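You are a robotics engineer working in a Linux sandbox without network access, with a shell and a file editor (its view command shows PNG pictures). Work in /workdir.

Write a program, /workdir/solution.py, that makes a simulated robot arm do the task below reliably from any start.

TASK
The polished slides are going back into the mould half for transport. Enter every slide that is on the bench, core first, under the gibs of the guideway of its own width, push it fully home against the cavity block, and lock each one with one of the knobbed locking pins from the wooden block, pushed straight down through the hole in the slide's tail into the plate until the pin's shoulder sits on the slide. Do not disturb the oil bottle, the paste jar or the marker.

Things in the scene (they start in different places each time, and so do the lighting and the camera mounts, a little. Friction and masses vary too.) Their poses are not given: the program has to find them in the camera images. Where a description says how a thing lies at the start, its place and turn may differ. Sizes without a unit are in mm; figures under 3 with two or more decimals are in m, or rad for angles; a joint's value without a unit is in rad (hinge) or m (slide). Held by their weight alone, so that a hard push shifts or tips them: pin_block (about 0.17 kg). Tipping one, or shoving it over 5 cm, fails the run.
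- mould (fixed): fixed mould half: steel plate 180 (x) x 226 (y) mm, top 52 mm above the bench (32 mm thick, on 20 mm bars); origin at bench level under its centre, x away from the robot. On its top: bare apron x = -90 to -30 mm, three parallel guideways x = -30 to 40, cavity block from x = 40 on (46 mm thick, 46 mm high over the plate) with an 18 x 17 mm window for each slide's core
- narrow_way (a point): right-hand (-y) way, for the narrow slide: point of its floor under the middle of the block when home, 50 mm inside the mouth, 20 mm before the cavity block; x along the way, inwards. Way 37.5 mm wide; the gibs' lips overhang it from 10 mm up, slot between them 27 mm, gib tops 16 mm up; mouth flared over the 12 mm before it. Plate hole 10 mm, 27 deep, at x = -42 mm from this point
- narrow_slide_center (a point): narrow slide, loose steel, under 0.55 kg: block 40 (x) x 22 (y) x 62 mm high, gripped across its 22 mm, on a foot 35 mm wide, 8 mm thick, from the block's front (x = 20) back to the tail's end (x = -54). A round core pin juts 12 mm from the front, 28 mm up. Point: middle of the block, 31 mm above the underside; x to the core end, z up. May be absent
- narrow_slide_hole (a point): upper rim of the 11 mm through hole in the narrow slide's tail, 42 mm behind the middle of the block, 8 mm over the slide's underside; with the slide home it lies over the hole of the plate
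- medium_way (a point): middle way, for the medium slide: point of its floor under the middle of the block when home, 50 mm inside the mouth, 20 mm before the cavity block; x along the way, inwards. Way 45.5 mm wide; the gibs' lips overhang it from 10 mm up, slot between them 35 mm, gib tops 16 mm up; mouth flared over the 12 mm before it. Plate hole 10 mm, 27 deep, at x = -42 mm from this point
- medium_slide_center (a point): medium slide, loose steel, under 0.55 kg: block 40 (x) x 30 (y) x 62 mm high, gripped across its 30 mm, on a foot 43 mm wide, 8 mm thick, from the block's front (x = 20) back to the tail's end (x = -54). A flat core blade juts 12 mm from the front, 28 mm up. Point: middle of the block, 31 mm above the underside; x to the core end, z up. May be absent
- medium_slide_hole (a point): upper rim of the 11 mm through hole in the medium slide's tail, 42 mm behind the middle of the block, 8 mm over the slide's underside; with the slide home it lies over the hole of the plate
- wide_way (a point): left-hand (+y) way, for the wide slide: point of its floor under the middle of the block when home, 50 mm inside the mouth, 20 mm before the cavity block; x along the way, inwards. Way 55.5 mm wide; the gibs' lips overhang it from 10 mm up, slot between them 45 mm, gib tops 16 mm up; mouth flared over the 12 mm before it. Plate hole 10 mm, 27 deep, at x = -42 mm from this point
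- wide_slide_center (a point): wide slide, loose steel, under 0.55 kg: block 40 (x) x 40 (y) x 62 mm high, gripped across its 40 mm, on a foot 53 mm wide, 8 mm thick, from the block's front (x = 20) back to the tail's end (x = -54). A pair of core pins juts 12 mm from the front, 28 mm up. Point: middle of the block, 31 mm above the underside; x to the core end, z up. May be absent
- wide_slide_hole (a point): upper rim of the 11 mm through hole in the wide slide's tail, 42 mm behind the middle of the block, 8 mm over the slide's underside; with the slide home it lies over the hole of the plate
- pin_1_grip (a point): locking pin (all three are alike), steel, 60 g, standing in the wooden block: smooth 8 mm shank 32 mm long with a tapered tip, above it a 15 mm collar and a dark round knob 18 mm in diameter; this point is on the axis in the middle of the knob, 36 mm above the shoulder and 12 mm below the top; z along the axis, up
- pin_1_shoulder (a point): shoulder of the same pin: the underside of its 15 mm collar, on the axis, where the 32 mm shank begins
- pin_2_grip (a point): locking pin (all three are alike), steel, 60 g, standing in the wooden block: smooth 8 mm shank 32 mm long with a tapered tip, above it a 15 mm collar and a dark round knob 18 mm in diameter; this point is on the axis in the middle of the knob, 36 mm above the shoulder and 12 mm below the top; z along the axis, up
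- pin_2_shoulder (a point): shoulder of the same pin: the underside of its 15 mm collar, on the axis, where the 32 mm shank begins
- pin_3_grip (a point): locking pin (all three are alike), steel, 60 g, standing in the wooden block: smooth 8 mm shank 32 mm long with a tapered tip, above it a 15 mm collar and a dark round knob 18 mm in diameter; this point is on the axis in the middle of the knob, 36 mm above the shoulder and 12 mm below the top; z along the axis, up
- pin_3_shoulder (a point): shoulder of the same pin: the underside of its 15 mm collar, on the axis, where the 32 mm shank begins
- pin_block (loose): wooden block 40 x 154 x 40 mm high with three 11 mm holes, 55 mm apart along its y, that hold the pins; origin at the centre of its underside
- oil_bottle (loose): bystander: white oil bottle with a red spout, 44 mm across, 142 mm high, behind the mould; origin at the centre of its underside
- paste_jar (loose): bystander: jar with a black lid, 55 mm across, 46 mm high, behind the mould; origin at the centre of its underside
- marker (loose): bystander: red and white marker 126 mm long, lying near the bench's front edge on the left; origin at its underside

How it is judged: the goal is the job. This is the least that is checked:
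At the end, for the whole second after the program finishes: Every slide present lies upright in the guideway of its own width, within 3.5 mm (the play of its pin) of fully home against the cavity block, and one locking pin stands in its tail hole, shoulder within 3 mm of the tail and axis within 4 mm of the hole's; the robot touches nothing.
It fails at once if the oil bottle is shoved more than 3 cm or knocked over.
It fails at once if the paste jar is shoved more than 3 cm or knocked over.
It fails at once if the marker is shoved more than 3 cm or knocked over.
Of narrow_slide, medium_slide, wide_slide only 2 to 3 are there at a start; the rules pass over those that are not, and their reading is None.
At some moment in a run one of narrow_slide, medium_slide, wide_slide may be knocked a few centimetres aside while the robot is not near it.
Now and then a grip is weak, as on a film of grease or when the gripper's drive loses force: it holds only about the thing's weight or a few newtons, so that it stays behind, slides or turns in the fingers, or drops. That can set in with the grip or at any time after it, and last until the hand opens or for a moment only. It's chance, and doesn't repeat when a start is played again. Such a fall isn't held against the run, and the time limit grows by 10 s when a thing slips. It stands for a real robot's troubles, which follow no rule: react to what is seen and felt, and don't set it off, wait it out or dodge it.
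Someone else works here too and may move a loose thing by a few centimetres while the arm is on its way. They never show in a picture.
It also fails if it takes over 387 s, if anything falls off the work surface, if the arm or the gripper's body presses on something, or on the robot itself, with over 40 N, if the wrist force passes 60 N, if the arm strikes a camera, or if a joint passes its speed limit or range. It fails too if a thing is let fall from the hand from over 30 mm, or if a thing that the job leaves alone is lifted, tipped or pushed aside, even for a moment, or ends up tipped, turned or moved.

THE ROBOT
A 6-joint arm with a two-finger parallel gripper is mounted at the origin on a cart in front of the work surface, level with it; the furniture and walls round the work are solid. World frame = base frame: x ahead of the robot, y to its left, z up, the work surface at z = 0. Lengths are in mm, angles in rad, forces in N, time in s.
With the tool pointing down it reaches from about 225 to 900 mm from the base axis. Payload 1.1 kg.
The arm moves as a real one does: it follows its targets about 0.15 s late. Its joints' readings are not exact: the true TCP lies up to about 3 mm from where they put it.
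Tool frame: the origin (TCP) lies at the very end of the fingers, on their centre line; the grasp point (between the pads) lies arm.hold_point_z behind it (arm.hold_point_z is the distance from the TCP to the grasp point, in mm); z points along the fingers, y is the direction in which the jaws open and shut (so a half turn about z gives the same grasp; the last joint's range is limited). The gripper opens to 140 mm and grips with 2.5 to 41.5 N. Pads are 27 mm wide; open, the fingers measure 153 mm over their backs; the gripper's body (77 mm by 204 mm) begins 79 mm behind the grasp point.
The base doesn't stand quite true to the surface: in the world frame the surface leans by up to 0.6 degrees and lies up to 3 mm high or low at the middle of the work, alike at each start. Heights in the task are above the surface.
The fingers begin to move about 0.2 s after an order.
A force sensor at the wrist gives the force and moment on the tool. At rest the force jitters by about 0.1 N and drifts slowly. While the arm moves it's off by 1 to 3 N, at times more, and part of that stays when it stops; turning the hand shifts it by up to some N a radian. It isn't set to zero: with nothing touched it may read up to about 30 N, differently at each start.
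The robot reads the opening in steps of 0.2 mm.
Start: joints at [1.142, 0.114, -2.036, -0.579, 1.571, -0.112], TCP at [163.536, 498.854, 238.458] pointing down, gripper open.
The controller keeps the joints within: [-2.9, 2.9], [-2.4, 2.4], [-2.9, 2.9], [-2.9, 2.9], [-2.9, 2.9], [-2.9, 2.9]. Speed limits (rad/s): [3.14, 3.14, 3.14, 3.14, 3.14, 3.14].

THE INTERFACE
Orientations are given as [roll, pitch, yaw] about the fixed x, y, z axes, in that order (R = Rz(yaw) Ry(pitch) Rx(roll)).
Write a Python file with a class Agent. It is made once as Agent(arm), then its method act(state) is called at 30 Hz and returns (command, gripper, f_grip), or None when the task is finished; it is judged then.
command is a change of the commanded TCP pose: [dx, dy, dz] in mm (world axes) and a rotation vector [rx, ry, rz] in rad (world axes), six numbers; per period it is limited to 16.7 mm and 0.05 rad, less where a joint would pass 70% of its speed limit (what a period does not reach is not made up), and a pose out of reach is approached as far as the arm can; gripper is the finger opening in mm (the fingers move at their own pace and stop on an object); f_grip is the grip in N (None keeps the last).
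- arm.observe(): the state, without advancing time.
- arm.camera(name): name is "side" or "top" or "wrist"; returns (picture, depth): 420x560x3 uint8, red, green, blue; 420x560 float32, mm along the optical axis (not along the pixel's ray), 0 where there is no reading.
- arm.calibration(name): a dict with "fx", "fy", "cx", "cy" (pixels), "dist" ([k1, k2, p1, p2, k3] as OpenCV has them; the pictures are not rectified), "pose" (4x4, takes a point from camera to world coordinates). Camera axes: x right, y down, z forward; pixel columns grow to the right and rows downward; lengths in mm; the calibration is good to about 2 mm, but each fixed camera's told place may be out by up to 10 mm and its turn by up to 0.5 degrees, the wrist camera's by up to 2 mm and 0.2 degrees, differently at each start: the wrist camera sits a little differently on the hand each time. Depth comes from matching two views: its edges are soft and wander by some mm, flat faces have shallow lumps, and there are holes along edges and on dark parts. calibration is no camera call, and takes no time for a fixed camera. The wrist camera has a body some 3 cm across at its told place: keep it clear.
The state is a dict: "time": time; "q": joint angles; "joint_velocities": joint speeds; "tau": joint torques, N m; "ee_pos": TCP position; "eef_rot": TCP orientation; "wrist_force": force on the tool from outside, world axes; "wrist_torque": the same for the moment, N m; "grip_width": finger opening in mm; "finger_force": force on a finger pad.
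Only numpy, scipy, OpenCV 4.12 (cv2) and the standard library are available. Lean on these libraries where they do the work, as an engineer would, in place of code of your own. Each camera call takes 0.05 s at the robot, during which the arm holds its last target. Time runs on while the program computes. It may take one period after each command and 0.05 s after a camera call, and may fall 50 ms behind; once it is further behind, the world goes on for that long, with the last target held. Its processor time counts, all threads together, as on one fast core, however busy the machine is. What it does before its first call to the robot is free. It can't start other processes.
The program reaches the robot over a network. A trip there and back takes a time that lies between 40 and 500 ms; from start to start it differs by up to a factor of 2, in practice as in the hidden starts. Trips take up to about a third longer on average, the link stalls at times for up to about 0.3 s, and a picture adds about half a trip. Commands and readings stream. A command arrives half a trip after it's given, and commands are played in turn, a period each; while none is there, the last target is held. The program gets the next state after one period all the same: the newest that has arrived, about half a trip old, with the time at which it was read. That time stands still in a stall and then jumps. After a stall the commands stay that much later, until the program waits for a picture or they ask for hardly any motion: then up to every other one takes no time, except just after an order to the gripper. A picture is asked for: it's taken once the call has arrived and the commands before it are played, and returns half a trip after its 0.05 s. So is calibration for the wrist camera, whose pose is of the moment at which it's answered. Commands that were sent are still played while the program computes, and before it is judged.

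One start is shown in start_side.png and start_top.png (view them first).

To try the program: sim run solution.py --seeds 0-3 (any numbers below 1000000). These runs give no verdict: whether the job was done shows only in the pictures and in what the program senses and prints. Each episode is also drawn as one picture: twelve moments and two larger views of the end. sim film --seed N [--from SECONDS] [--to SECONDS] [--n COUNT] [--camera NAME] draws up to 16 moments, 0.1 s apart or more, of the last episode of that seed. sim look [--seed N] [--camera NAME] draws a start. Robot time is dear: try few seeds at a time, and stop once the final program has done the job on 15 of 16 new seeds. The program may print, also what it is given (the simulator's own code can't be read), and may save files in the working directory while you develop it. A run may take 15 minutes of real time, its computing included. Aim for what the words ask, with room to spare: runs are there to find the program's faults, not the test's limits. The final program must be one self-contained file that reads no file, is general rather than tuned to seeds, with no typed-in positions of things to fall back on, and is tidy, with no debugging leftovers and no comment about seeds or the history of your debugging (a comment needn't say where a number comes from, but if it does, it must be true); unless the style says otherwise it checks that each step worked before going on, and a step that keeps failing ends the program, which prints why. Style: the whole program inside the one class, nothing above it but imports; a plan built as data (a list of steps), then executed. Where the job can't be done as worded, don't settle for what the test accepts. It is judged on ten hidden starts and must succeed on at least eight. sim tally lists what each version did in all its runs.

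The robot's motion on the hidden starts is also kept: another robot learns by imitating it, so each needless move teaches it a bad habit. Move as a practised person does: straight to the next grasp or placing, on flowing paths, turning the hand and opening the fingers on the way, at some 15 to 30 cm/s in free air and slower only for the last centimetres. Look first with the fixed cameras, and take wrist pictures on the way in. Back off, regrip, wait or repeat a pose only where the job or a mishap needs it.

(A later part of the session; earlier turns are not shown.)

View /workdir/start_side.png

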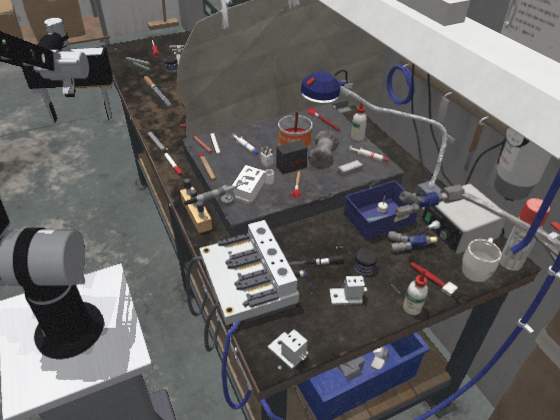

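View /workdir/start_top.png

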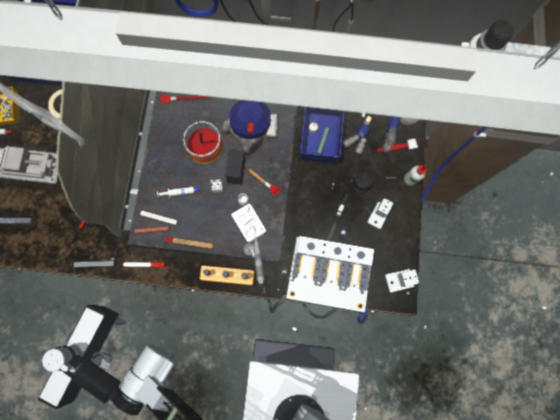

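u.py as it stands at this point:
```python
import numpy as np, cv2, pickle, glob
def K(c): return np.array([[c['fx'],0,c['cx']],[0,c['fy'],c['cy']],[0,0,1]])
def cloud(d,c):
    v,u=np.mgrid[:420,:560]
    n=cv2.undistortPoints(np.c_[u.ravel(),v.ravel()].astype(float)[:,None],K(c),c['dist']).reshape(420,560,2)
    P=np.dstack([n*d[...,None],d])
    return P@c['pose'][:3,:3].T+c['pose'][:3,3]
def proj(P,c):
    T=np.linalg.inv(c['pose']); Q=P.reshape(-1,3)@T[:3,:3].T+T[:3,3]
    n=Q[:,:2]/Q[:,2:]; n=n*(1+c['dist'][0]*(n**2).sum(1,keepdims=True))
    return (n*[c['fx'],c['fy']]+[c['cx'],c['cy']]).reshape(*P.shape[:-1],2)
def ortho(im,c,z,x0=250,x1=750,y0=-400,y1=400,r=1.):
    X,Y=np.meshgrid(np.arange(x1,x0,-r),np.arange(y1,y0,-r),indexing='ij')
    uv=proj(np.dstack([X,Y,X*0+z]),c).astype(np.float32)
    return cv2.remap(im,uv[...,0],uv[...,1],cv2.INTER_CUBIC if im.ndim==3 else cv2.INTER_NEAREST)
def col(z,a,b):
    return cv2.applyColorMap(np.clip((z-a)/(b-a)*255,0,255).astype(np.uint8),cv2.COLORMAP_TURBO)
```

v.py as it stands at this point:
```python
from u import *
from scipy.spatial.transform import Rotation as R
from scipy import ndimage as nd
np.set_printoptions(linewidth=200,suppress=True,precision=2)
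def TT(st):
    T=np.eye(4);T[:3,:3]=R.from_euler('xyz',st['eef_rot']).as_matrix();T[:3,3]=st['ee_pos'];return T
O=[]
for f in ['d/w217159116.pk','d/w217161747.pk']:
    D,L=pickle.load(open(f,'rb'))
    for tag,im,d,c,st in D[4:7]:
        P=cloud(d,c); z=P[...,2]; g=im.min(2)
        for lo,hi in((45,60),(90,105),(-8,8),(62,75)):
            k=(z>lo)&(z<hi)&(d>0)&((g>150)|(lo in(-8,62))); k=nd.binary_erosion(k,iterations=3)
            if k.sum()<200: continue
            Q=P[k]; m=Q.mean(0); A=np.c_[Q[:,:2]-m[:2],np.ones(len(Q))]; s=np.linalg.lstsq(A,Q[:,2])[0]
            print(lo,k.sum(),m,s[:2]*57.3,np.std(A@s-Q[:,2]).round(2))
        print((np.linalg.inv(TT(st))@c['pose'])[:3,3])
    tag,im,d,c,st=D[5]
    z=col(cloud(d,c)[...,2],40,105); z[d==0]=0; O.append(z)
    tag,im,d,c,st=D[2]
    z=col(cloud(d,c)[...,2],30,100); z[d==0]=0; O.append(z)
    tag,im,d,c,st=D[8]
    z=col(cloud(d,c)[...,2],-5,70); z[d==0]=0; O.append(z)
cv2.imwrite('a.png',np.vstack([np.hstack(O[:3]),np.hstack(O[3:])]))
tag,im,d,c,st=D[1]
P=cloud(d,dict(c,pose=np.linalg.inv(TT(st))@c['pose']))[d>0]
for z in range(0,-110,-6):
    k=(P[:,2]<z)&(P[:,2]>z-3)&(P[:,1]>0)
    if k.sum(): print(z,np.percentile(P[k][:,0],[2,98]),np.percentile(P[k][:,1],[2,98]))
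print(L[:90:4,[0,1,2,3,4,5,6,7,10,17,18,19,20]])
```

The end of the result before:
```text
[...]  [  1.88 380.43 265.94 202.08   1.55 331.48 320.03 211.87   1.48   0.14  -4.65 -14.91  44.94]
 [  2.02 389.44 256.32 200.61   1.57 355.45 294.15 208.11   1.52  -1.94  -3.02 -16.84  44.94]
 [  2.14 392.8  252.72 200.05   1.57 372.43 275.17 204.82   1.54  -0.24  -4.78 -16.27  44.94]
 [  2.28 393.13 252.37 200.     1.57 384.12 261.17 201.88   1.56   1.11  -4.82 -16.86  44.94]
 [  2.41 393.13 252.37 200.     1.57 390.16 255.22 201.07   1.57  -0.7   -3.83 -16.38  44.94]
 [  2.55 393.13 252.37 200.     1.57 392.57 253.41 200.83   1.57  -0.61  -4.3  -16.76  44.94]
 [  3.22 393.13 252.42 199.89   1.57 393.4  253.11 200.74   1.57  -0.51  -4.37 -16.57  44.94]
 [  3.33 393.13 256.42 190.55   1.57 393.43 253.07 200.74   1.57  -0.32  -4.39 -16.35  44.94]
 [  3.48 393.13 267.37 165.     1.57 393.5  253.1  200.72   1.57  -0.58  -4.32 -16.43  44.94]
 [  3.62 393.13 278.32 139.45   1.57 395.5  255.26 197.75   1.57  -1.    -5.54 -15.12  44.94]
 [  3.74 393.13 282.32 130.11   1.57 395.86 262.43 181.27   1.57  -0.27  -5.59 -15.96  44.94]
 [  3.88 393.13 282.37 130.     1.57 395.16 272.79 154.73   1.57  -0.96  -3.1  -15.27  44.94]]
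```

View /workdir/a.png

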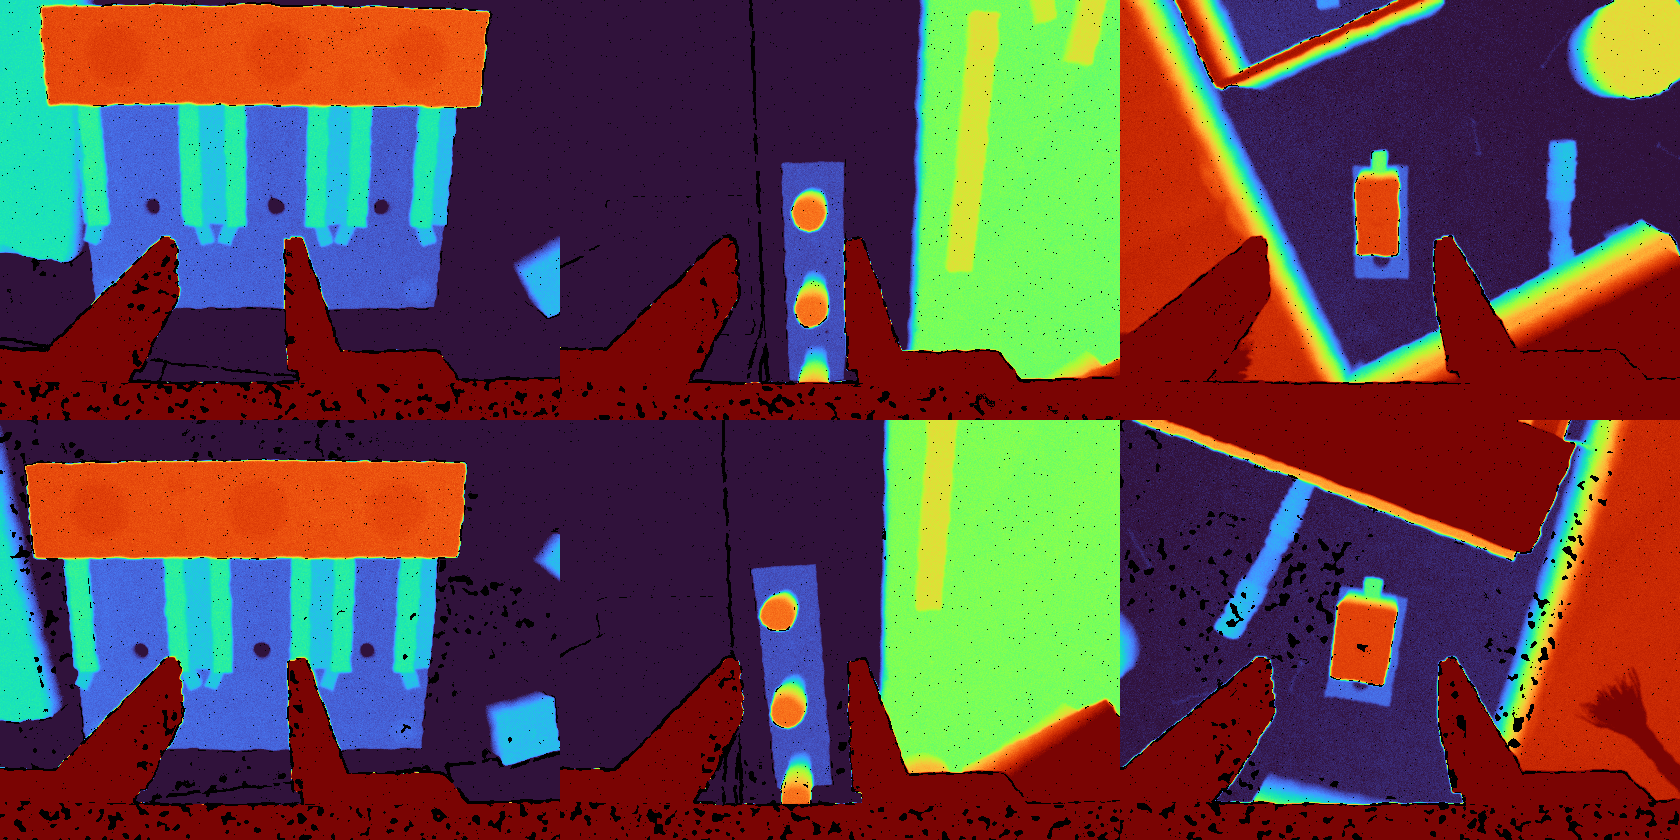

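```bash
cd /workdir; cat > v.py <<'E'
from u import *
from scipy import ndimage as nd
np.set_printoptions(linewidth=200,suppress=True,precision=2)
def rect(im,c,o,a,z,xr,yr,r=.25,tilt=(-.001,.0065)):
    X,Y=np.meshgrid(np.arange(xr[1],xr[0],-r),np.arange(yr[1],yr[0],-r),indexing='ij')
    wx=X*np.cos(a)-Y*np.sin(a);wy=X*np.sin(a)+Y*np.cos(a)
    W=np.dstack([o[0]+wx-z*tilt[0],o[1]+wy-z*tilt[1],o[2]+z+wx*tilt[0]+wy*tilt[1]])
    uv=proj(W,c).astype(np.float32)
    return cv2.remap(im,uv[...,0],uv[...,1],cv2.INTER_CUBIC),X,Y
def spots(I,X,Y,rad,r=.25):
    g=np.log(I.mean(2)+10); s=rad/r/1.414
    L=nd.gaussian_laplace(g,s*.7)*s*s
    k=(L==nd.maximum_filter(L,int(6/r)))&(L>0.2)
    return np.c_[X[k],Y[k],L[k]]
O=[]
for f in ['d/w217159116.pk','d/w217161747.pk']:
    D,L=pickle.load(open(f,'rb'))
    tag,im,d,c,st=D[5]
    P=cloud(d,c); k=nd.binary_opening((P[...,2]>88)&(P[...,2]<100)&(d>0),iterations=2); Lb,n=nd.label(k); k=Lb==np.argmax(np.bincount(Lb[k]))
    r=cv2.minAreaRect(P[k][:,:2].astype(np.float32)); a=(np.radians(r[2])+np.pi/4)%(np.pi/2)-np.pi/4
    o=np.r_[np.array(r[0])-63*np.array([np.cos(a),np.sin(a)]),np.median(P[k][:,2])-98+.1]
    I,X,Y=rect(im,c,o,a,98,(30,95),(-125,125)); m=I.min(2)>130
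    Lb,n=nd.label(m); m=nd.binary_fill_holes(Lb==np.argmax(np.bincount(Lb[m]))); m=nd.binary_opening(m,iterations=10)
    r=cv2.minAreaRect(np.c_[X[m],Y[m]].astype(np.float32)); print(r)
    da=(np.radians(r[2])+np.pi/4)%(np.pi/2)-np.pi/4; cc=np.array(r[0])-63*np.array([np.cos(da),np.sin(da)])
    o[:2]+=np.array([[np.cos(a),-np.sin(a)],[np.sin(a),np.cos(a)]])@cc; a+=da; print(o,a)
    I,X,Y=rect(im,c,o,a,98,(30,95),(-125,125)); print(spots(I,X,Y,4)); O.append(I)
    tag,im,d,c,st=D[6]
    I,X,Y=rect(im,c,o,a,68,(-45,40),(-125,125)); S=spots(I,X,Y,3); S=S[np.lexsort((S[:,0],(S[:,1]/4).round()))]; print(S.T); O.append(I)
    I,X,Y=rect(im,c,o,a,52,(-95,-10),(-125,125)); print(spots(I,X,Y,5).T); O.append(I)
cv2.imwrite('a.png',np.hstack([np.vstack(O[:3]),np.vstack(O[3:])])[...,::-1])
O=[]
for f in ['d/w217159116.pk','d/w217161747.pk']:
    D,L=pickle.load(open(f,'rb'))
    for tag,im,d,c,st in D[8::2]:
        P=cloud(d,c); k=nd.binary_opening((P[...,2]>52)&(P[...,2]<64)&(d>0)&(np.linalg.norm(P[...,:2]-st['ee_pos'][:2],axis=2)<45),iterations=2)
        r=cv2.minAreaRect(P[k][:,:2].astype(np.float32)); y=st['eef_rot'][2]; a=y+(np.radians(r[2])-y+np.pi/4)%(np.pi/2)-np.pi/4
        o=np.r_[r[0],np.median(P[k][:,2])-62]; print(r,o)
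        I,X,Y=rect(im,c,o,a,62,(-40,40),(-35,35)); print(spots(I,X,Y,2.5).T)
        O.append(np.vstack([I,rect(im,c,o,a,8,(-65,45),(-35,35))[0]]))
cv2.imwrite('b.png',np.hstack(O)[...,::-1])
E
python3 v.py
```

View /workdir/a.png

View /workdir/b.png

```text
((62.995094299316406, -0.27120208740234375), (213.5419921875, 47.72842788696289), 89.8828353881836)
[507.92  -3.25  -4.49] 0.12409973649735606
[[  92.25 -111.75    0.99]
 [  92.   -106.25    1.  ]
 [  91.5   -95.25    0.96]
 [  90.5   122.25    1.08]
 [  90.25  113.75    1.05]
 [  90.25  -51.25    1.38]
 [  89.75  102.25    1.16]
 [  89.5    92.75    1.22]
 [  89.5   -33.      1.24]
 [  89.25   85.25    1.19]
 [  89.25  -19.25    1.27]
 [  89.     57.      1.27]
 [  89.     20.25    1.32]
 [  81.25 -109.25    0.62]
 [  79.25  108.75    0.51]
 [  75.25   33.25    0.92]
 [  75.25  -40.75    0.79]
 [  72.75  -74.25    0.29]
 [  72.25   -3.      0.3 ]
 [  72.     74.5     0.32]
 [  72.    -70.      0.28]
 [  71.25 -109.      0.51]
 [  71.     66.25    0.31]
 [  70.5   -80.      0.3 ]
 [  70.25  -12.5     0.29]
 [  69.     79.5     0.31]
 [  67.25    3.      0.28]
 [  65.5    61.75    0.29]
 [  64.5   -83.5     0.28]
 [  64.     81.75    0.33]
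 [  63.5   -62.75    0.3 ]
 [  63.25 -117.25    0.45]
 [  61.5   -16.      0.27]
 [  60.75 -109.25    0.63]
 [  60.     61.5     0.3 ]
 [  59.75    4.      0.27]
 [  59.     81.      0.31]
 [  58.    -64.5     0.24]
 [  57.5   108.5     0.6 ]
 [  56.25  -81.25    0.28]
 [  55.75  -13.5     0.27]
 [  54.     65.75    0.3 ]
 [  53.75 -109.      0.77]
 [  53.5    -1.      0.27]
 [  53.     75.5     0.34]
 [  52.5    -8.5     0.28]
 [  52.25   70.25    0.31]
 [  52.25  -72.      0.3 ]
 [  50.     34.      0.89]
 [  50.    -40.75    0.79]
 [  46.75 -122.      0.96]
 [  45.75  109.      0.36]
 [  39.    108.25    0.31]
 [  37.75   31.25    0.54]
 [  37.75   11.25    0.56]
 [  37.75  -23.5     0.5 ]
 [  37.75  -50.5     0.6 ]
 [  37.75  -77.25    0.56]
 [  37.75  -85.25    0.57]
 [  37.5    99.75    0.32]
 [  37.5    89.5     0.71]
 [  37.5    39.75    0.63]
 [  37.5    26.25    0.55]
 [  37.5    20.5     0.57]
 [  37.5    -3.75    0.44]
 [  37.5   -31.5     0.53]
 [  37.5   -42.5     0.55]
 [  37.5   -68.      0.39]
 [  37.5   -97.25    0.61]
 [  37.25   81.25    0.85]
 [  37.25   61.      0.5 ]
 [  37.25  -10.      0.42]
 [  37.25  -61.      0.42]
 [  37.     52.5     0.48]
 [  37.      4.25    0.42]
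 [  36.75   72.5     0.52]
 [  30.25   94.75    0.22]
 [  30.25   87.5     1.12]
 [  30.25   80.25    0.45]
 [  30.25   36.25    0.68]
 [  30.25   15.25    0.63]
 [  30.25  -27.5     0.56]
 [  30.25  -47.5     0.53]
 [  30.25  -83.      0.61]
 [  30.25 -116.25    0.47]
 [  30.25 -124.75    0.64]]
[[ -44.75  -20.75  -42.75  -31.25  -25.75  -18.75  -10.75    1.5    10.5    16.     22.5    28.5    34.25   40.    -39.     37.    -20.25    4.75   30.    -39.5   -32.5   -28.    -14.75   -1.
     3.25   10.25   17.     25.75   31.75   37.25  -28.    -21.25  -15.75   -6.75    8.5    23.    -23.25  -18.     32.75  -28.5    37.25  -20.25    4.75   30.    -40.5   -27.5   -21.75  -15.
    -6.     -1.25    9.75   24.75   36.75  -33.75   36.75  -38.     36.25  -39.5   -20.25    4.75   29.75   37.75  -29.     38.    -14.5    32.75  -24.    -17.75   32.75  -28.5    38.    -31.
   -20.5     4.5    29.75  -40.5   -39.5   -34.25  -28.75  -13.25   35.75  -37.75   36.25  -40.75  -26.     -4.5    10.     22.25   36.75  -20.5     4.5    30.     37.25  -28.75   37.5    32.5
   -23.5   -18.     33.     33.5   -15.5    32.75  -25.5    -9.75    6.     22.25   29.25   37.    -40.5   -35.    -20.5     4.5    29.5    37.25  -43.75  -32.25  -13.25   -8.75   -4.25   10.75
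    16.75   28.5 ]
 [-118.5  -118.25 -108.25 -108.75 -109.5  -109.25 -109.5  -109.25 -109.25 -109.5  -109.25 -109.25 -109.25 -108.5   -99.75  -98.25  -94.5   -94.5   -94.5   -92.    -89.25  -86.25  -86.5   -86.5
   -86.25  -86.5   -86.5   -86.25  -86.25  -86.5   -80.75  -79.75  -80.25  -79.75  -79.75  -79.75  -67.    -68.25  -69.5   -58.    -57.75  -53.75  -53.75  -53.5   -48.    -48.5   -47.5   -48.
   -47.75  -48.    -47.75  -47.75  -48.    -43.    -43.    -41.5   -36.25  -31.5   -31.    -31.    -30.75  -31.25  -23.75  -25.    -20.5   -13.25   -7.75   -6.25    5.5    12.25   12.5    17.
    18.     17.75   18.     20.75   25.25   24.75   22.75   22.75   24.     30.25   31.25   36.25   36.5    36.5    36.5    36.75   35.75   41.75   41.75   41.75   41.5    46.25   46.25   59.75
    63.5    65.     66.75   71.     82.75   82.25   92.25   92.25   92.25   92.25   92.25   92.75   98.     95.75  100.5   100.5   100.5   101.    107.    107.    108.5   108.25  108.25  108.5
   108.25  108.  ]
 [   0.57    0.31    0.43    0.61    0.41    0.26    0.31    0.31    0.33    0.3     0.32    0.29    0.27    0.35    0.37    0.29    0.52    0.58    0.56    0.64    0.51    0.39    0.36    0.37
     0.36    0.37    0.38    0.4     0.38    0.33    0.3     0.24    0.24    0.26    0.28    0.27    0.42    0.45    0.27    0.36    0.29    0.48    0.5     0.51    0.33    0.3     0.31    0.32
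     0.42    0.37    0.42    0.42    0.29    0.49    0.26    0.49    0.25    0.37    0.49    0.49    0.53    0.22    0.3     0.23    0.23    0.24    0.46    0.36    0.28    0.35    0.28    0.23
     0.57    0.52    0.57    0.41    0.34    0.25    0.3     0.21    0.27    0.6     0.31    0.42    0.2     0.21    0.21    0.24    0.3     0.68    0.59    0.63    0.27    0.43    0.31    0.26
     0.41    0.55    0.21    0.21    0.21    0.28    0.7     0.69    0.62    0.6     0.56    0.56    1.04    0.95    1.03    0.97    0.93    0.32    0.69    0.49    0.45    0.44    0.45    0.44
     0.42    0.42]]
[[ -10.    -10.    -10.    -13.75  -14.5   -14.5   -15.    -17.75  -20.5   -21.25  -21.5   -21.75  -21.75  -21.75  -21.75  -22.    -24.    -25.5   -25.75  -28.25  -28.75  -29.5   -29.75  -29.75
   -29.75  -30.25  -34.75  -35.    -35.75  -39.75  -40.25  -41.    -41.    -41.75  -42.    -42.    -42.25  -42.25  -48.5   -56.    -61.25  -65.5   -66.5   -67.    -67.5   -68.75  -69.25  -70.
   -70.    -70.5   -70.75  -70.75  -71.25  -71.75  -73.5   -76.75  -77.75  -79.    -80.    -81.5   -82.75  -83.25  -91.75  -93.25  -94.75  -94.75  -94.75  -94.75  -94.75  -94.75  -94.75  -94.75
   -94.75  -94.75  -94.75  -94.75  -94.75]
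 [  99.5   -92.25 -117.75  -51.25  117.5   -22.75   89.5    99.     71.25  -74.25 -100.75   45.25   19.5   -32.75  -57.5   108.     -8.5   118.   -118.     99.25  -92.    -61.25   49.5    14.5
   -24.25   24.75  116.5   -46.5  -117.25   34.    -45.    -97.75 -105.5   -34.25  105.25   23.75   38.75  -50.5   116.    116.   -116.75  116.    125.    -14.25   65.25   -9.25 -116.75  -30.5
   -50.      6.     44.     24.25   80.5    55.     99.25  -51.75  115.75 -116.75 -102.25  -32.25   70.5   116.     70.25   48.25  101.     83.25   33.25   22.      6.75   -9.25  -18.5   -36.75
   -59.    -76.5   -84.25  -97.   -107.25]
 [   0.63    0.26    0.33    0.21    0.5     0.25    0.22    0.55    0.71    0.69    0.69    0.84    0.72    0.63    0.59    1.18    0.52    0.44    0.5     0.64    0.33    0.31    0.36    0.31
     0.34    0.2     0.5     0.36    0.76    0.46    0.42    0.66    0.35    0.39    0.98    0.45    0.42    0.31    0.68    0.71    0.44    0.83    0.24    0.29    0.34    0.23    0.41    0.24
     0.35    0.28    0.28    0.28    0.26    0.22    1.09    0.24    0.57    0.5     0.68    0.9     1.47    0.59    0.73    0.37    1.14    1.25    1.01    1.04    0.97    0.88    0.84    0.62
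     0.9     0.81    0.71    0.69    0.76]]
((57.875, 0.25), (213.0, 55.25), 90.0)
[480.47 -26.72  -4.33] -0.11582806634248932
[[  95.    120.25    0.67]
 [  93.25   99.75    1.08]
 [  93.25   78.75    0.91]
 [  93.25   22.      0.93]
 [  93.     90.5     0.85]
 [  93.     61.25    0.9 ]
 [  93.     48.75    0.91]
 [  93.     35.      0.87]
 [  93.     14.25    0.9 ]
 [  93.     -6.25    0.95]
 [  93.    -16.      1.1 ]
 [  93.    -27.25    0.87]
 [  93.    -39.75    0.93]
 [  93.    -61.5     0.84]
 [  92.75  -70.25    0.83]
 [  92.75  -81.      0.78]
 [  92.75  -97.75    0.74]
 [  84.5   108.5     0.87]
 [  81.75  121.75    0.62]
 [  80.25 -109.      1.08]
 [  79.75  -40.75    1.57]
 [  78.5    31.75    1.16]
 [  77.75   72.5     0.4 ]
 [  77.75   -4.75    0.4 ]
 [  77.75  -72.25    0.42]
 [  75.75 -124.75    0.96]
 [  73.25  108.5     0.94]
 [  72.5   -15.      0.41]
 [  71.25  -82.75    0.42]
 [  69.75    3.75    0.37]
 [  69.     61.25    0.39]
 [  68.5  -109.      1.47]
 [  66.75  -83.25    0.42]
 [  61.25 -118.      1.73]
 [  61.    108.5     0.94]
 [  60.5    77.75    0.39]
 [  60.25    0.25    0.39]
 [  59.75  -67.5     0.41]
 [  58.25   72.5     0.39]
 [  58.     -5.      0.4 ]
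 [  58.    -72.75    0.41]
 [  56.75   31.75    1.17]
 [  56.25  -40.75    1.58]
 [  52.5   125.      1.8 ]
 [  50.5  -108.75    1.26]
 [  46.25  117.25    0.44]
 [  44.   -117.75    0.73]
 [  43.5    86.25    0.21]
 [  43.5    19.75    0.33]
 [  43.5   -70.5     0.22]
 [  43.25   38.25    0.46]
 [  43.25    8.25    0.48]
 [  43.25  -24.5     0.48]
 [  43.25  -43.5     0.45]
 [  43.     70.5     0.67]
 [  43.      2.75    0.57]
 [  43.    -78.25    0.66]
 [  43.    -88.25    0.51]
 [  42.75   94.5     1.27]
 [  42.75   79.25    1.03]
 [  42.75   29.      1.13]
 [  42.75  -33.25    0.8 ]
 [  42.75  -56.      0.58]
 [  42.5   -98.75    1.33]
 [  38.     86.      0.34]
 [  38.     35.75    0.5 ]
 [  38.     14.25    0.69]
 [  37.75  -28.      0.89]
 [  37.75  -48.      1.02]
 [  37.75  -83.5     1.11]
 [  36.5     1.75    0.37]
 [  35.25   94.25    0.77]
 [  34.   -124.75    0.28]
 [  33.    116.5     0.26]
 [  30.25   79.25    0.64]
 [  30.25   69.75    0.39]
 [  30.25   38.5     0.25]
 [  30.25   29.5     0.68]
 [  30.25    3.      0.3 ]
 [  30.25  -24.5     0.26]
 [  30.25  -33.      0.38]
 [  30.25  -55.75    0.31]
 [  30.25  -78.25    0.41]
 [  30.25  -98.25    0.59]]
[[ -31.5   -10.75  -42.25  -41.    -35.25  -28.5    -9.25   -2.25   14.75   28.75   38.    -33.    -21.5    -3.5    16.    -33.25  -15.     10.     35.    -27.25  -20.75   -5.75    0.75    7.5
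    15.     21.5    28.25   35.     40.    -19.    -16.5   -11.5    -8.     -0.25    6.75   18.     25.25   30.25   36.5    12.5   -22.5   -15.     10.     35.    -34.5   -20.25  -31.5   -21.25
   -34.5    -8.25   -1.75    4.5    17.5    23.     28.25   36.75  -14.75   10.     35.    -22.25   -9.5    -1.     19.     25.25   40.    -19.5   -20.    -15.5   -14.25  -14.     -7.     -0.75
     4.     12.     16.5    23.25   29.75   35.75  -41.    -36.    -31.5   -22.75  -15.      3.75   13.25   21.75   26.     30.5    40.    -32.25  -15.     10.25   35.25  -34.5   -31.    -25.75
   -34.25  -21.     -5.25   14.75   31.25  -15.     10.25   35.5   -22.75   -9.25   -1.      4.25   21.     28.75  -11.75  -20.25  -14.25   -8.25   -4.      4.     15.75   22.5    32.75   40.
   -20.5   -20.5   -12.25   -8.     -2.     11.75   16.25   20.     32.5    37.    -33.    -15.25   10.5    35.    -43.25  -37.5   -25.5   -16.5    -1.25    9.25   19.75   25.5    35.     19.25
    17.     31.25]
 [-123.25 -124.75 -121.5  -108.5  -108.5  -108.25 -109.   -109.25 -109.25 -109.25 -109.25  -99.25 -101.75  -98.5   -98.5   -92.25  -93.5   -93.5   -93.25  -90.    -86.5   -86.5   -86.5   -86.5
   -86.5   -86.5   -86.5   -86.5   -86.5   -79.    -71.5   -68.75  -62.    -63.5   -62.75  -63.25  -62.5   -62.    -63.25  -61.75  -57.5   -53.25  -53.25  -53.25  -47.75  -48.25  -42.5   -40.25
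   -34.25  -35.5   -36.25  -36.    -36.25  -36.    -35.75  -36.5   -30.25  -30.25  -30.25  -25.25  -25.    -25.25  -25.25  -25.25  -25.25  -18.5   -14.5    -9.25   -3.25    4.      2.75    3.5
     4.      2.75    3.25    4.      2.75    3.5     8.      6.25    8.5    12.75   11.25   11.25   11.25   11.25   11.25   11.25   11.25   14.5    17.75   17.75   18.     21.     29.75   31.5
    36.     36.     35.75   35.75   35.75   42.     42.25   42.25   46.25   46.5    46.5    46.5    46.5    46.5    63.75   80.75   79.25   80.25   80.5    79.25   80.75   79.25   80.5    79.75
    86.5    92.25   92.25   92.25   92.25   92.25   92.25   92.25   92.25   92.25   97.     99.25   99.25   99.    106.25  106.25  106.25  108.    108.    108.    107.75  108.    108.    113.75
   119.5   125.  ]
 [   0.32    0.22    0.47    0.61    0.62    0.59    0.54    0.58    0.6     0.58    0.6     0.53    0.37    0.41    0.37    0.72    1.      0.99    0.93    0.63    0.78    0.55    0.55    0.52
     0.53    0.53    0.54    0.55    0.55    0.24    0.45    0.57    0.26    0.31    0.26    0.29    0.25    0.25    0.28    0.24    0.61    0.93    0.89    0.87    0.52    0.4     0.55    0.39
     0.52    0.43    0.53    0.46    0.54    0.47    0.43    0.46    0.81    0.78    0.76    0.58    0.29    0.29    0.27    0.27    0.24    0.25    0.25    0.46    0.66    0.25    0.35    0.3
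     0.33    0.37    0.28    0.3     0.34    0.28    0.38    0.25    0.28    0.74    0.28    0.27    0.25    0.27    0.27    0.25    0.26    0.41    0.58    0.52    0.53    0.55    1.04    0.86
     0.55    0.68    0.65    0.64    0.64    0.44    0.37    0.39    0.51    0.25    0.24    0.23    0.24    0.23    0.78    0.63    0.42    0.36    0.36    0.39    0.35    0.4     0.33    0.39
     0.21    0.94    0.9     0.9     0.9     0.92    0.92    0.92    0.94    0.93    1.44    0.31    0.26    0.29    0.83    0.93    0.7     0.55    0.56    0.63    0.8     0.78    0.56    0.38
     0.37    1.29]]
[[ -10.    -10.    -10.    -10.    -10.    -10.    -10.    -10.    -15.75  -16.    -17.    -17.    -17.    -17.25  -17.25  -17.25  -17.75  -17.75  -19.25  -21.25  -21.75  -22.5   -23.5   -23.5
   -23.75  -24.    -24.25  -24.75  -24.75  -25.5   -26.    -29.25  -33.5   -33.75  -34.    -34.75  -36.5   -36.75  -37.    -37.    -37.25  -38.75  -42.75  -46.25  -47.    -49.    -58.25  -60.75
   -61.25  -62.    -62.5   -62.5   -62.5   -62.5   -62.75  -63.    -63.25  -67.5   -68.25  -69.75  -70.5   -72.5   -73.    -73.75  -74.    -76.75  -78.25  -78.75  -79.    -79.75  -83.75  -84.75
   -87.5   -87.5   -87.75  -88.    -88.    -88.    -88.25  -88.25  -88.75  -90.75  -93.75  -94.75  -94.75  -94.75  -94.75]
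 [ 100.     88.     50.5    39.      6.25  -37.25  -92.25 -117.     70.75   87.    -31.25  -56.    -99.25  108.25   47.     20.5    -4.    -73.25  118.     38.75   88.25   99.75  -16.25  -40.25
  -107.    -92.    -49.75   50.    -26.75  -60.25   16.5   116.25   33.25   19.      9.    104.25  -36.5   -98.75   39.25  -49.5    24.25 -116.25  116.      8.5   115.75 -116.25  115.75   60.
   -42.5   -62.75   -2.5   -22.    -32.25 -116.      7.75  -72.75  -14.5   115.75  -98.5    96.5    59.75 -102.75  -78.5   101.5   -97.5    76.75 -116.5    59.75  115.75  -60.25   83.75 -116.25
   108.25  -32.75   39.5    58.5    29.    -71.     18.25  -98.5   -52.75   90.75 -124.75  125.     43.    -13.5  -106.5 ]
 [   0.72    0.42    0.24    0.6     0.32    0.23    0.4     0.58    1.18    0.37    0.8     0.98    1.06    0.33    0.5     0.7     0.63    0.58    0.55    0.69    0.49    0.76    0.24    0.31
     0.42    0.7     0.37    0.46    0.65    0.58    0.64    0.67    0.89    0.31    0.23    1.28    0.63    0.68    0.49    0.54    0.5     0.65    0.91    0.36    0.92    0.7     0.78    2.07
     1.78    0.27    0.29    0.29    0.24    0.83    0.53    0.32    0.34    0.65    1.06    0.8     1.24    1.08    0.4     0.86    1.06    0.72    0.55    1.19    0.66    0.39    0.7     0.6
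     0.95    0.82    0.66    0.83    0.7     0.76    0.72    0.53    0.72    0.78    0.3     0.55    0.47    0.73    0.68]]
((685.9334106445312, 41.989418029785156), (22.422155380249023, 41.32784652709961), 67.43008422851562) [685.93  41.99  -3.98]
[[ 36.5   29.5   29.5   29.25  22.    20.    14.25  12.5   11.75   4.     1.75  -0.5   -0.75  -4.25  -5.    -8.    -9.25 -12.75 -13.75 -14.5  -14.75 -21.75 -21.75 -24.25 -25.   -28.75 -34.   -34.
  -34.  ]
 [ -1.25   4.25  -6.5  -11.75 -17.25  13.75   0.75  13.5  -17.25  13.5  -17.25  -3.25   3.5   13.5  -17.    13.5  -17.   -32.25 -17.25   0.25  14.     0.25  -4.25  13.75 -17.25  13.75   3.75  -0.75
   -5.25]
 [  0.25   0.59   0.47   0.28   0.33   0.34   0.73   0.28   0.31   0.36   0.31   0.63   0.68   0.31   0.44   0.3    0.4    0.39   0.43   1.02   0.54   0.97   0.92   0.47   0.45   0.45   0.5    0.5
    0.48]]
((599.9890747070312, -206.99191284179688), (29.782438278198242, 40.68048095703125), 23.56804084777832) [ 599.99 -206.99   -5.61]
[[ 35.    27.25  27.25  27.25  27.    22.    21.    18.    14.25  14.    12.    11.     8.     6.5    5.     3.25  -0.75  -1.    -1.    -1.5   -2.    -9.5  -13.   -14.75 -15.   -16.75 -16.75 -21.5
  -22.   -22.75 -25.   -26.25 -26.75 -36.   -36.   -36.25]
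 [ -2.25   3.75  -8.25 -17.5    9.75 -22.5   15.   -15.75 -15.75   1.    16.5  -22.75 -15.75 -22.5   16.5  -16.   -16.     3.5   -3.25 -22.75  16.5   16.25 -22.75 -16.25   0.75  16.75 -23.   -23.
   15.    -2.    -6.75 -23.25  14.5   -2.25 -13.25   8.75]
 [  0.37   0.48   0.67   0.32   0.32   0.39   0.45   0.37   0.37   0.84   0.44   0.38   0.35   0.37   0.45   0.36   0.36   0.79   0.73   0.38   0.45   0.42   0.44   0.34   1.07   0.54   0.42   0.41
    0.58   0.66   0.71   0.53   0.6    0.45   0.45   0.47]]
((470.1768798828125, -203.8728790283203), (41.17772674560547, 40.488868713378906), 41.09279251098633) [ 470.18 -203.87   -5.91]
[[ 35.75  30.25  30.25  30.25  30.25  30.    29.75  25.25  24.    16.5   15.75  15.75  13.75  10.75  10.25   8.     5.5    0.5   -0.75  -0.75  -0.75  -4.25  -9.75 -11.5  -13.25 -15.   -21.75 -21.75
  -22.   -22.25 -29.   -33.25 -33.5  -33.5  -33.75]
 [-16.     1.    -5.   -11.25 -16.5    8.5  -25.5  -30.25  15.75 -30.    20.5  -21.75  -1.25  20.5  -30.   -21.75  20.75 -21.75   3.25  -3.75 -29.75  20.75 -21.   -29.5   21.     0.5   16.25  -5.
   -9.25 -29.75 -29.75   8.75   2.25  -6.25 -16.5 ]
 [  0.23   0.65   0.85   0.83   0.47   0.4    0.27   0.47   0.68   0.44   0.52   0.32   1.15   0.45   0.45   0.25   0.53   0.25   0.97   0.95   0.44   0.59   0.24   0.56   0.32   1.18   0.67   0.79
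    0.8    0.67   0.58   0.48   0.49   0.47   0.54]]
((652.9532470703125, 8.724580764770508), (42.362186431884766, 29.89870834350586), 4.671473503112793) [652.95   8.72  -3.77]
[[ 37.5   31.5   31.25  31.25  30.75  25.    23.    21.75  21.75  15.    13.25  12.    11.5    8.25   7.5    3.5    2.75   0.25   0.    -3.75  -5.25  -6.5   -7.    -9.5  -11.   -11.5  -13.75 -13.75
  -15.5  -17.5  -18.5  -20.75 -25.25 -25.75 -27.5  -32.25 -32.25 -32.25]
 [ -3.5   -8.25  10.75   3.75 -17.   -21.5   15.75  10.75 -14.    -1.5  -14.5  -21.5   15.75 -14.5   15.75  32.   -14.5    2.75  -4.   -21.5    6.    -7.   -14.25  15.75  28.25 -21.5   16.25  -0.25
   32.25  27.75 -21.5   -4.75  16.    35.   -21.5    9.75   4.    -8.  ]
 [  0.5    0.98   0.53   0.95   0.58   0.61   0.64   0.22   0.53   1.29   0.3    0.69   0.66   0.29   0.65   0.24   0.28   1.05   1.06   0.66   0.25   0.25   0.46   1.03   0.22   0.67   0.97   1.45
    0.45   0.45   0.69   1.55   0.99   0.67   0.63   0.59   0.66   0.64]]
((516.766357421875, -236.206298828125), (40.50321960449219, 22.79439926147461), 49.58493423461914) [ 516.77 -236.21   -5.84]
[[ 40.    40.    36.75  34.    30.    30.    29.25  24.75  24.    24.    20.5   20.5   18.5   17.25  14.5   14.    13.5   11.     9.75   8.     6.25   4.5    0.75  -1.    -1.    -2.25  -3.    -3.5
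   -7.5  -10.25 -12.25 -14.75 -15.25 -15.25 -16.5  -21.75 -21.75 -22.75 -33.5  -33.75]
 [-17.25 -25.5   -8.   -24.25  -0.75 -11.5  -20.   -15.5    6.75 -24.5   -4.25 -11.   -16.    12.   -24.5  -12.5   -0.5  -16.    12.   -12.5   12.   -24.5  -12.25   3.25  -3.25  35.   -24.5  -15.75
   12.   -24.25 -12.25   0.5  -24.5  -32.75  12.     7.25 -11.25 -24.5   -1.    -7.75]
 [  0.25   0.21   0.62   0.33   0.96   0.98   0.78   0.3    0.62   0.57   0.33   0.34   0.32   0.84   0.64   0.29   1.31   0.32   0.58   0.29   0.58   0.59   0.3    1.34   1.38   0.83   0.63   0.34
    0.64   0.6    0.59   1.34   0.58   0.23   0.49   0.98   1.6    0.79   0.5    0.92]]
((393.005615234375, -200.02569580078125), (39.80657958984375, 41.689945220947266), 8.914186477661133) [ 393.01 -200.03   -5.74]
[[ 40.    40.    34.    33.5   33.25  33.25  33.25  33.    24.75  23.75  21.5   21.25  21.    16.25  16.    14.5   11.     8.5    6.     4.25   3.25   0.25   0.25  -1.    -3.5   -5.   -13.5  -13.75
  -17.   -17.25 -20.25 -20.75 -20.75 -21.   -21.   -22.75 -25.25 -30.   -30.25 -30.25 -30.25 -30.25 -30.25 -39.75]
 [ -0.75 -34.75  32.75  -3.75   2.25  -9.75 -22.75  10.5   17.25 -28.25  -5.     8.5  -20.5  -20.75  21.25   0.   -28.5  -20.75  21.25 -28.5  -20.75   3.5   -3.75 -28.5   21.   -28.5   21.    -0.75
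  -28.5   26.75  -6.75  12.     2.5   17.25 -15.25   6.    24.25 -28.25  11.75  -1.   -11.5  -17.75 -23.   -27.  ]
 [  0.57   0.47   0.27   1.32   0.99   1.05   0.52   0.53   0.64   0.65   0.23   0.23   0.5    0.55   0.61   1.52   0.7    0.56   0.67   0.69   0.58   0.81   0.75   0.68   0.7    0.69   0.65   1.56
    0.66   0.29   0.95   0.32   0.29   0.83   0.43   0.3    0.22   0.42   0.65   0.65   0.58   0.57   0.61   0.23]]
```

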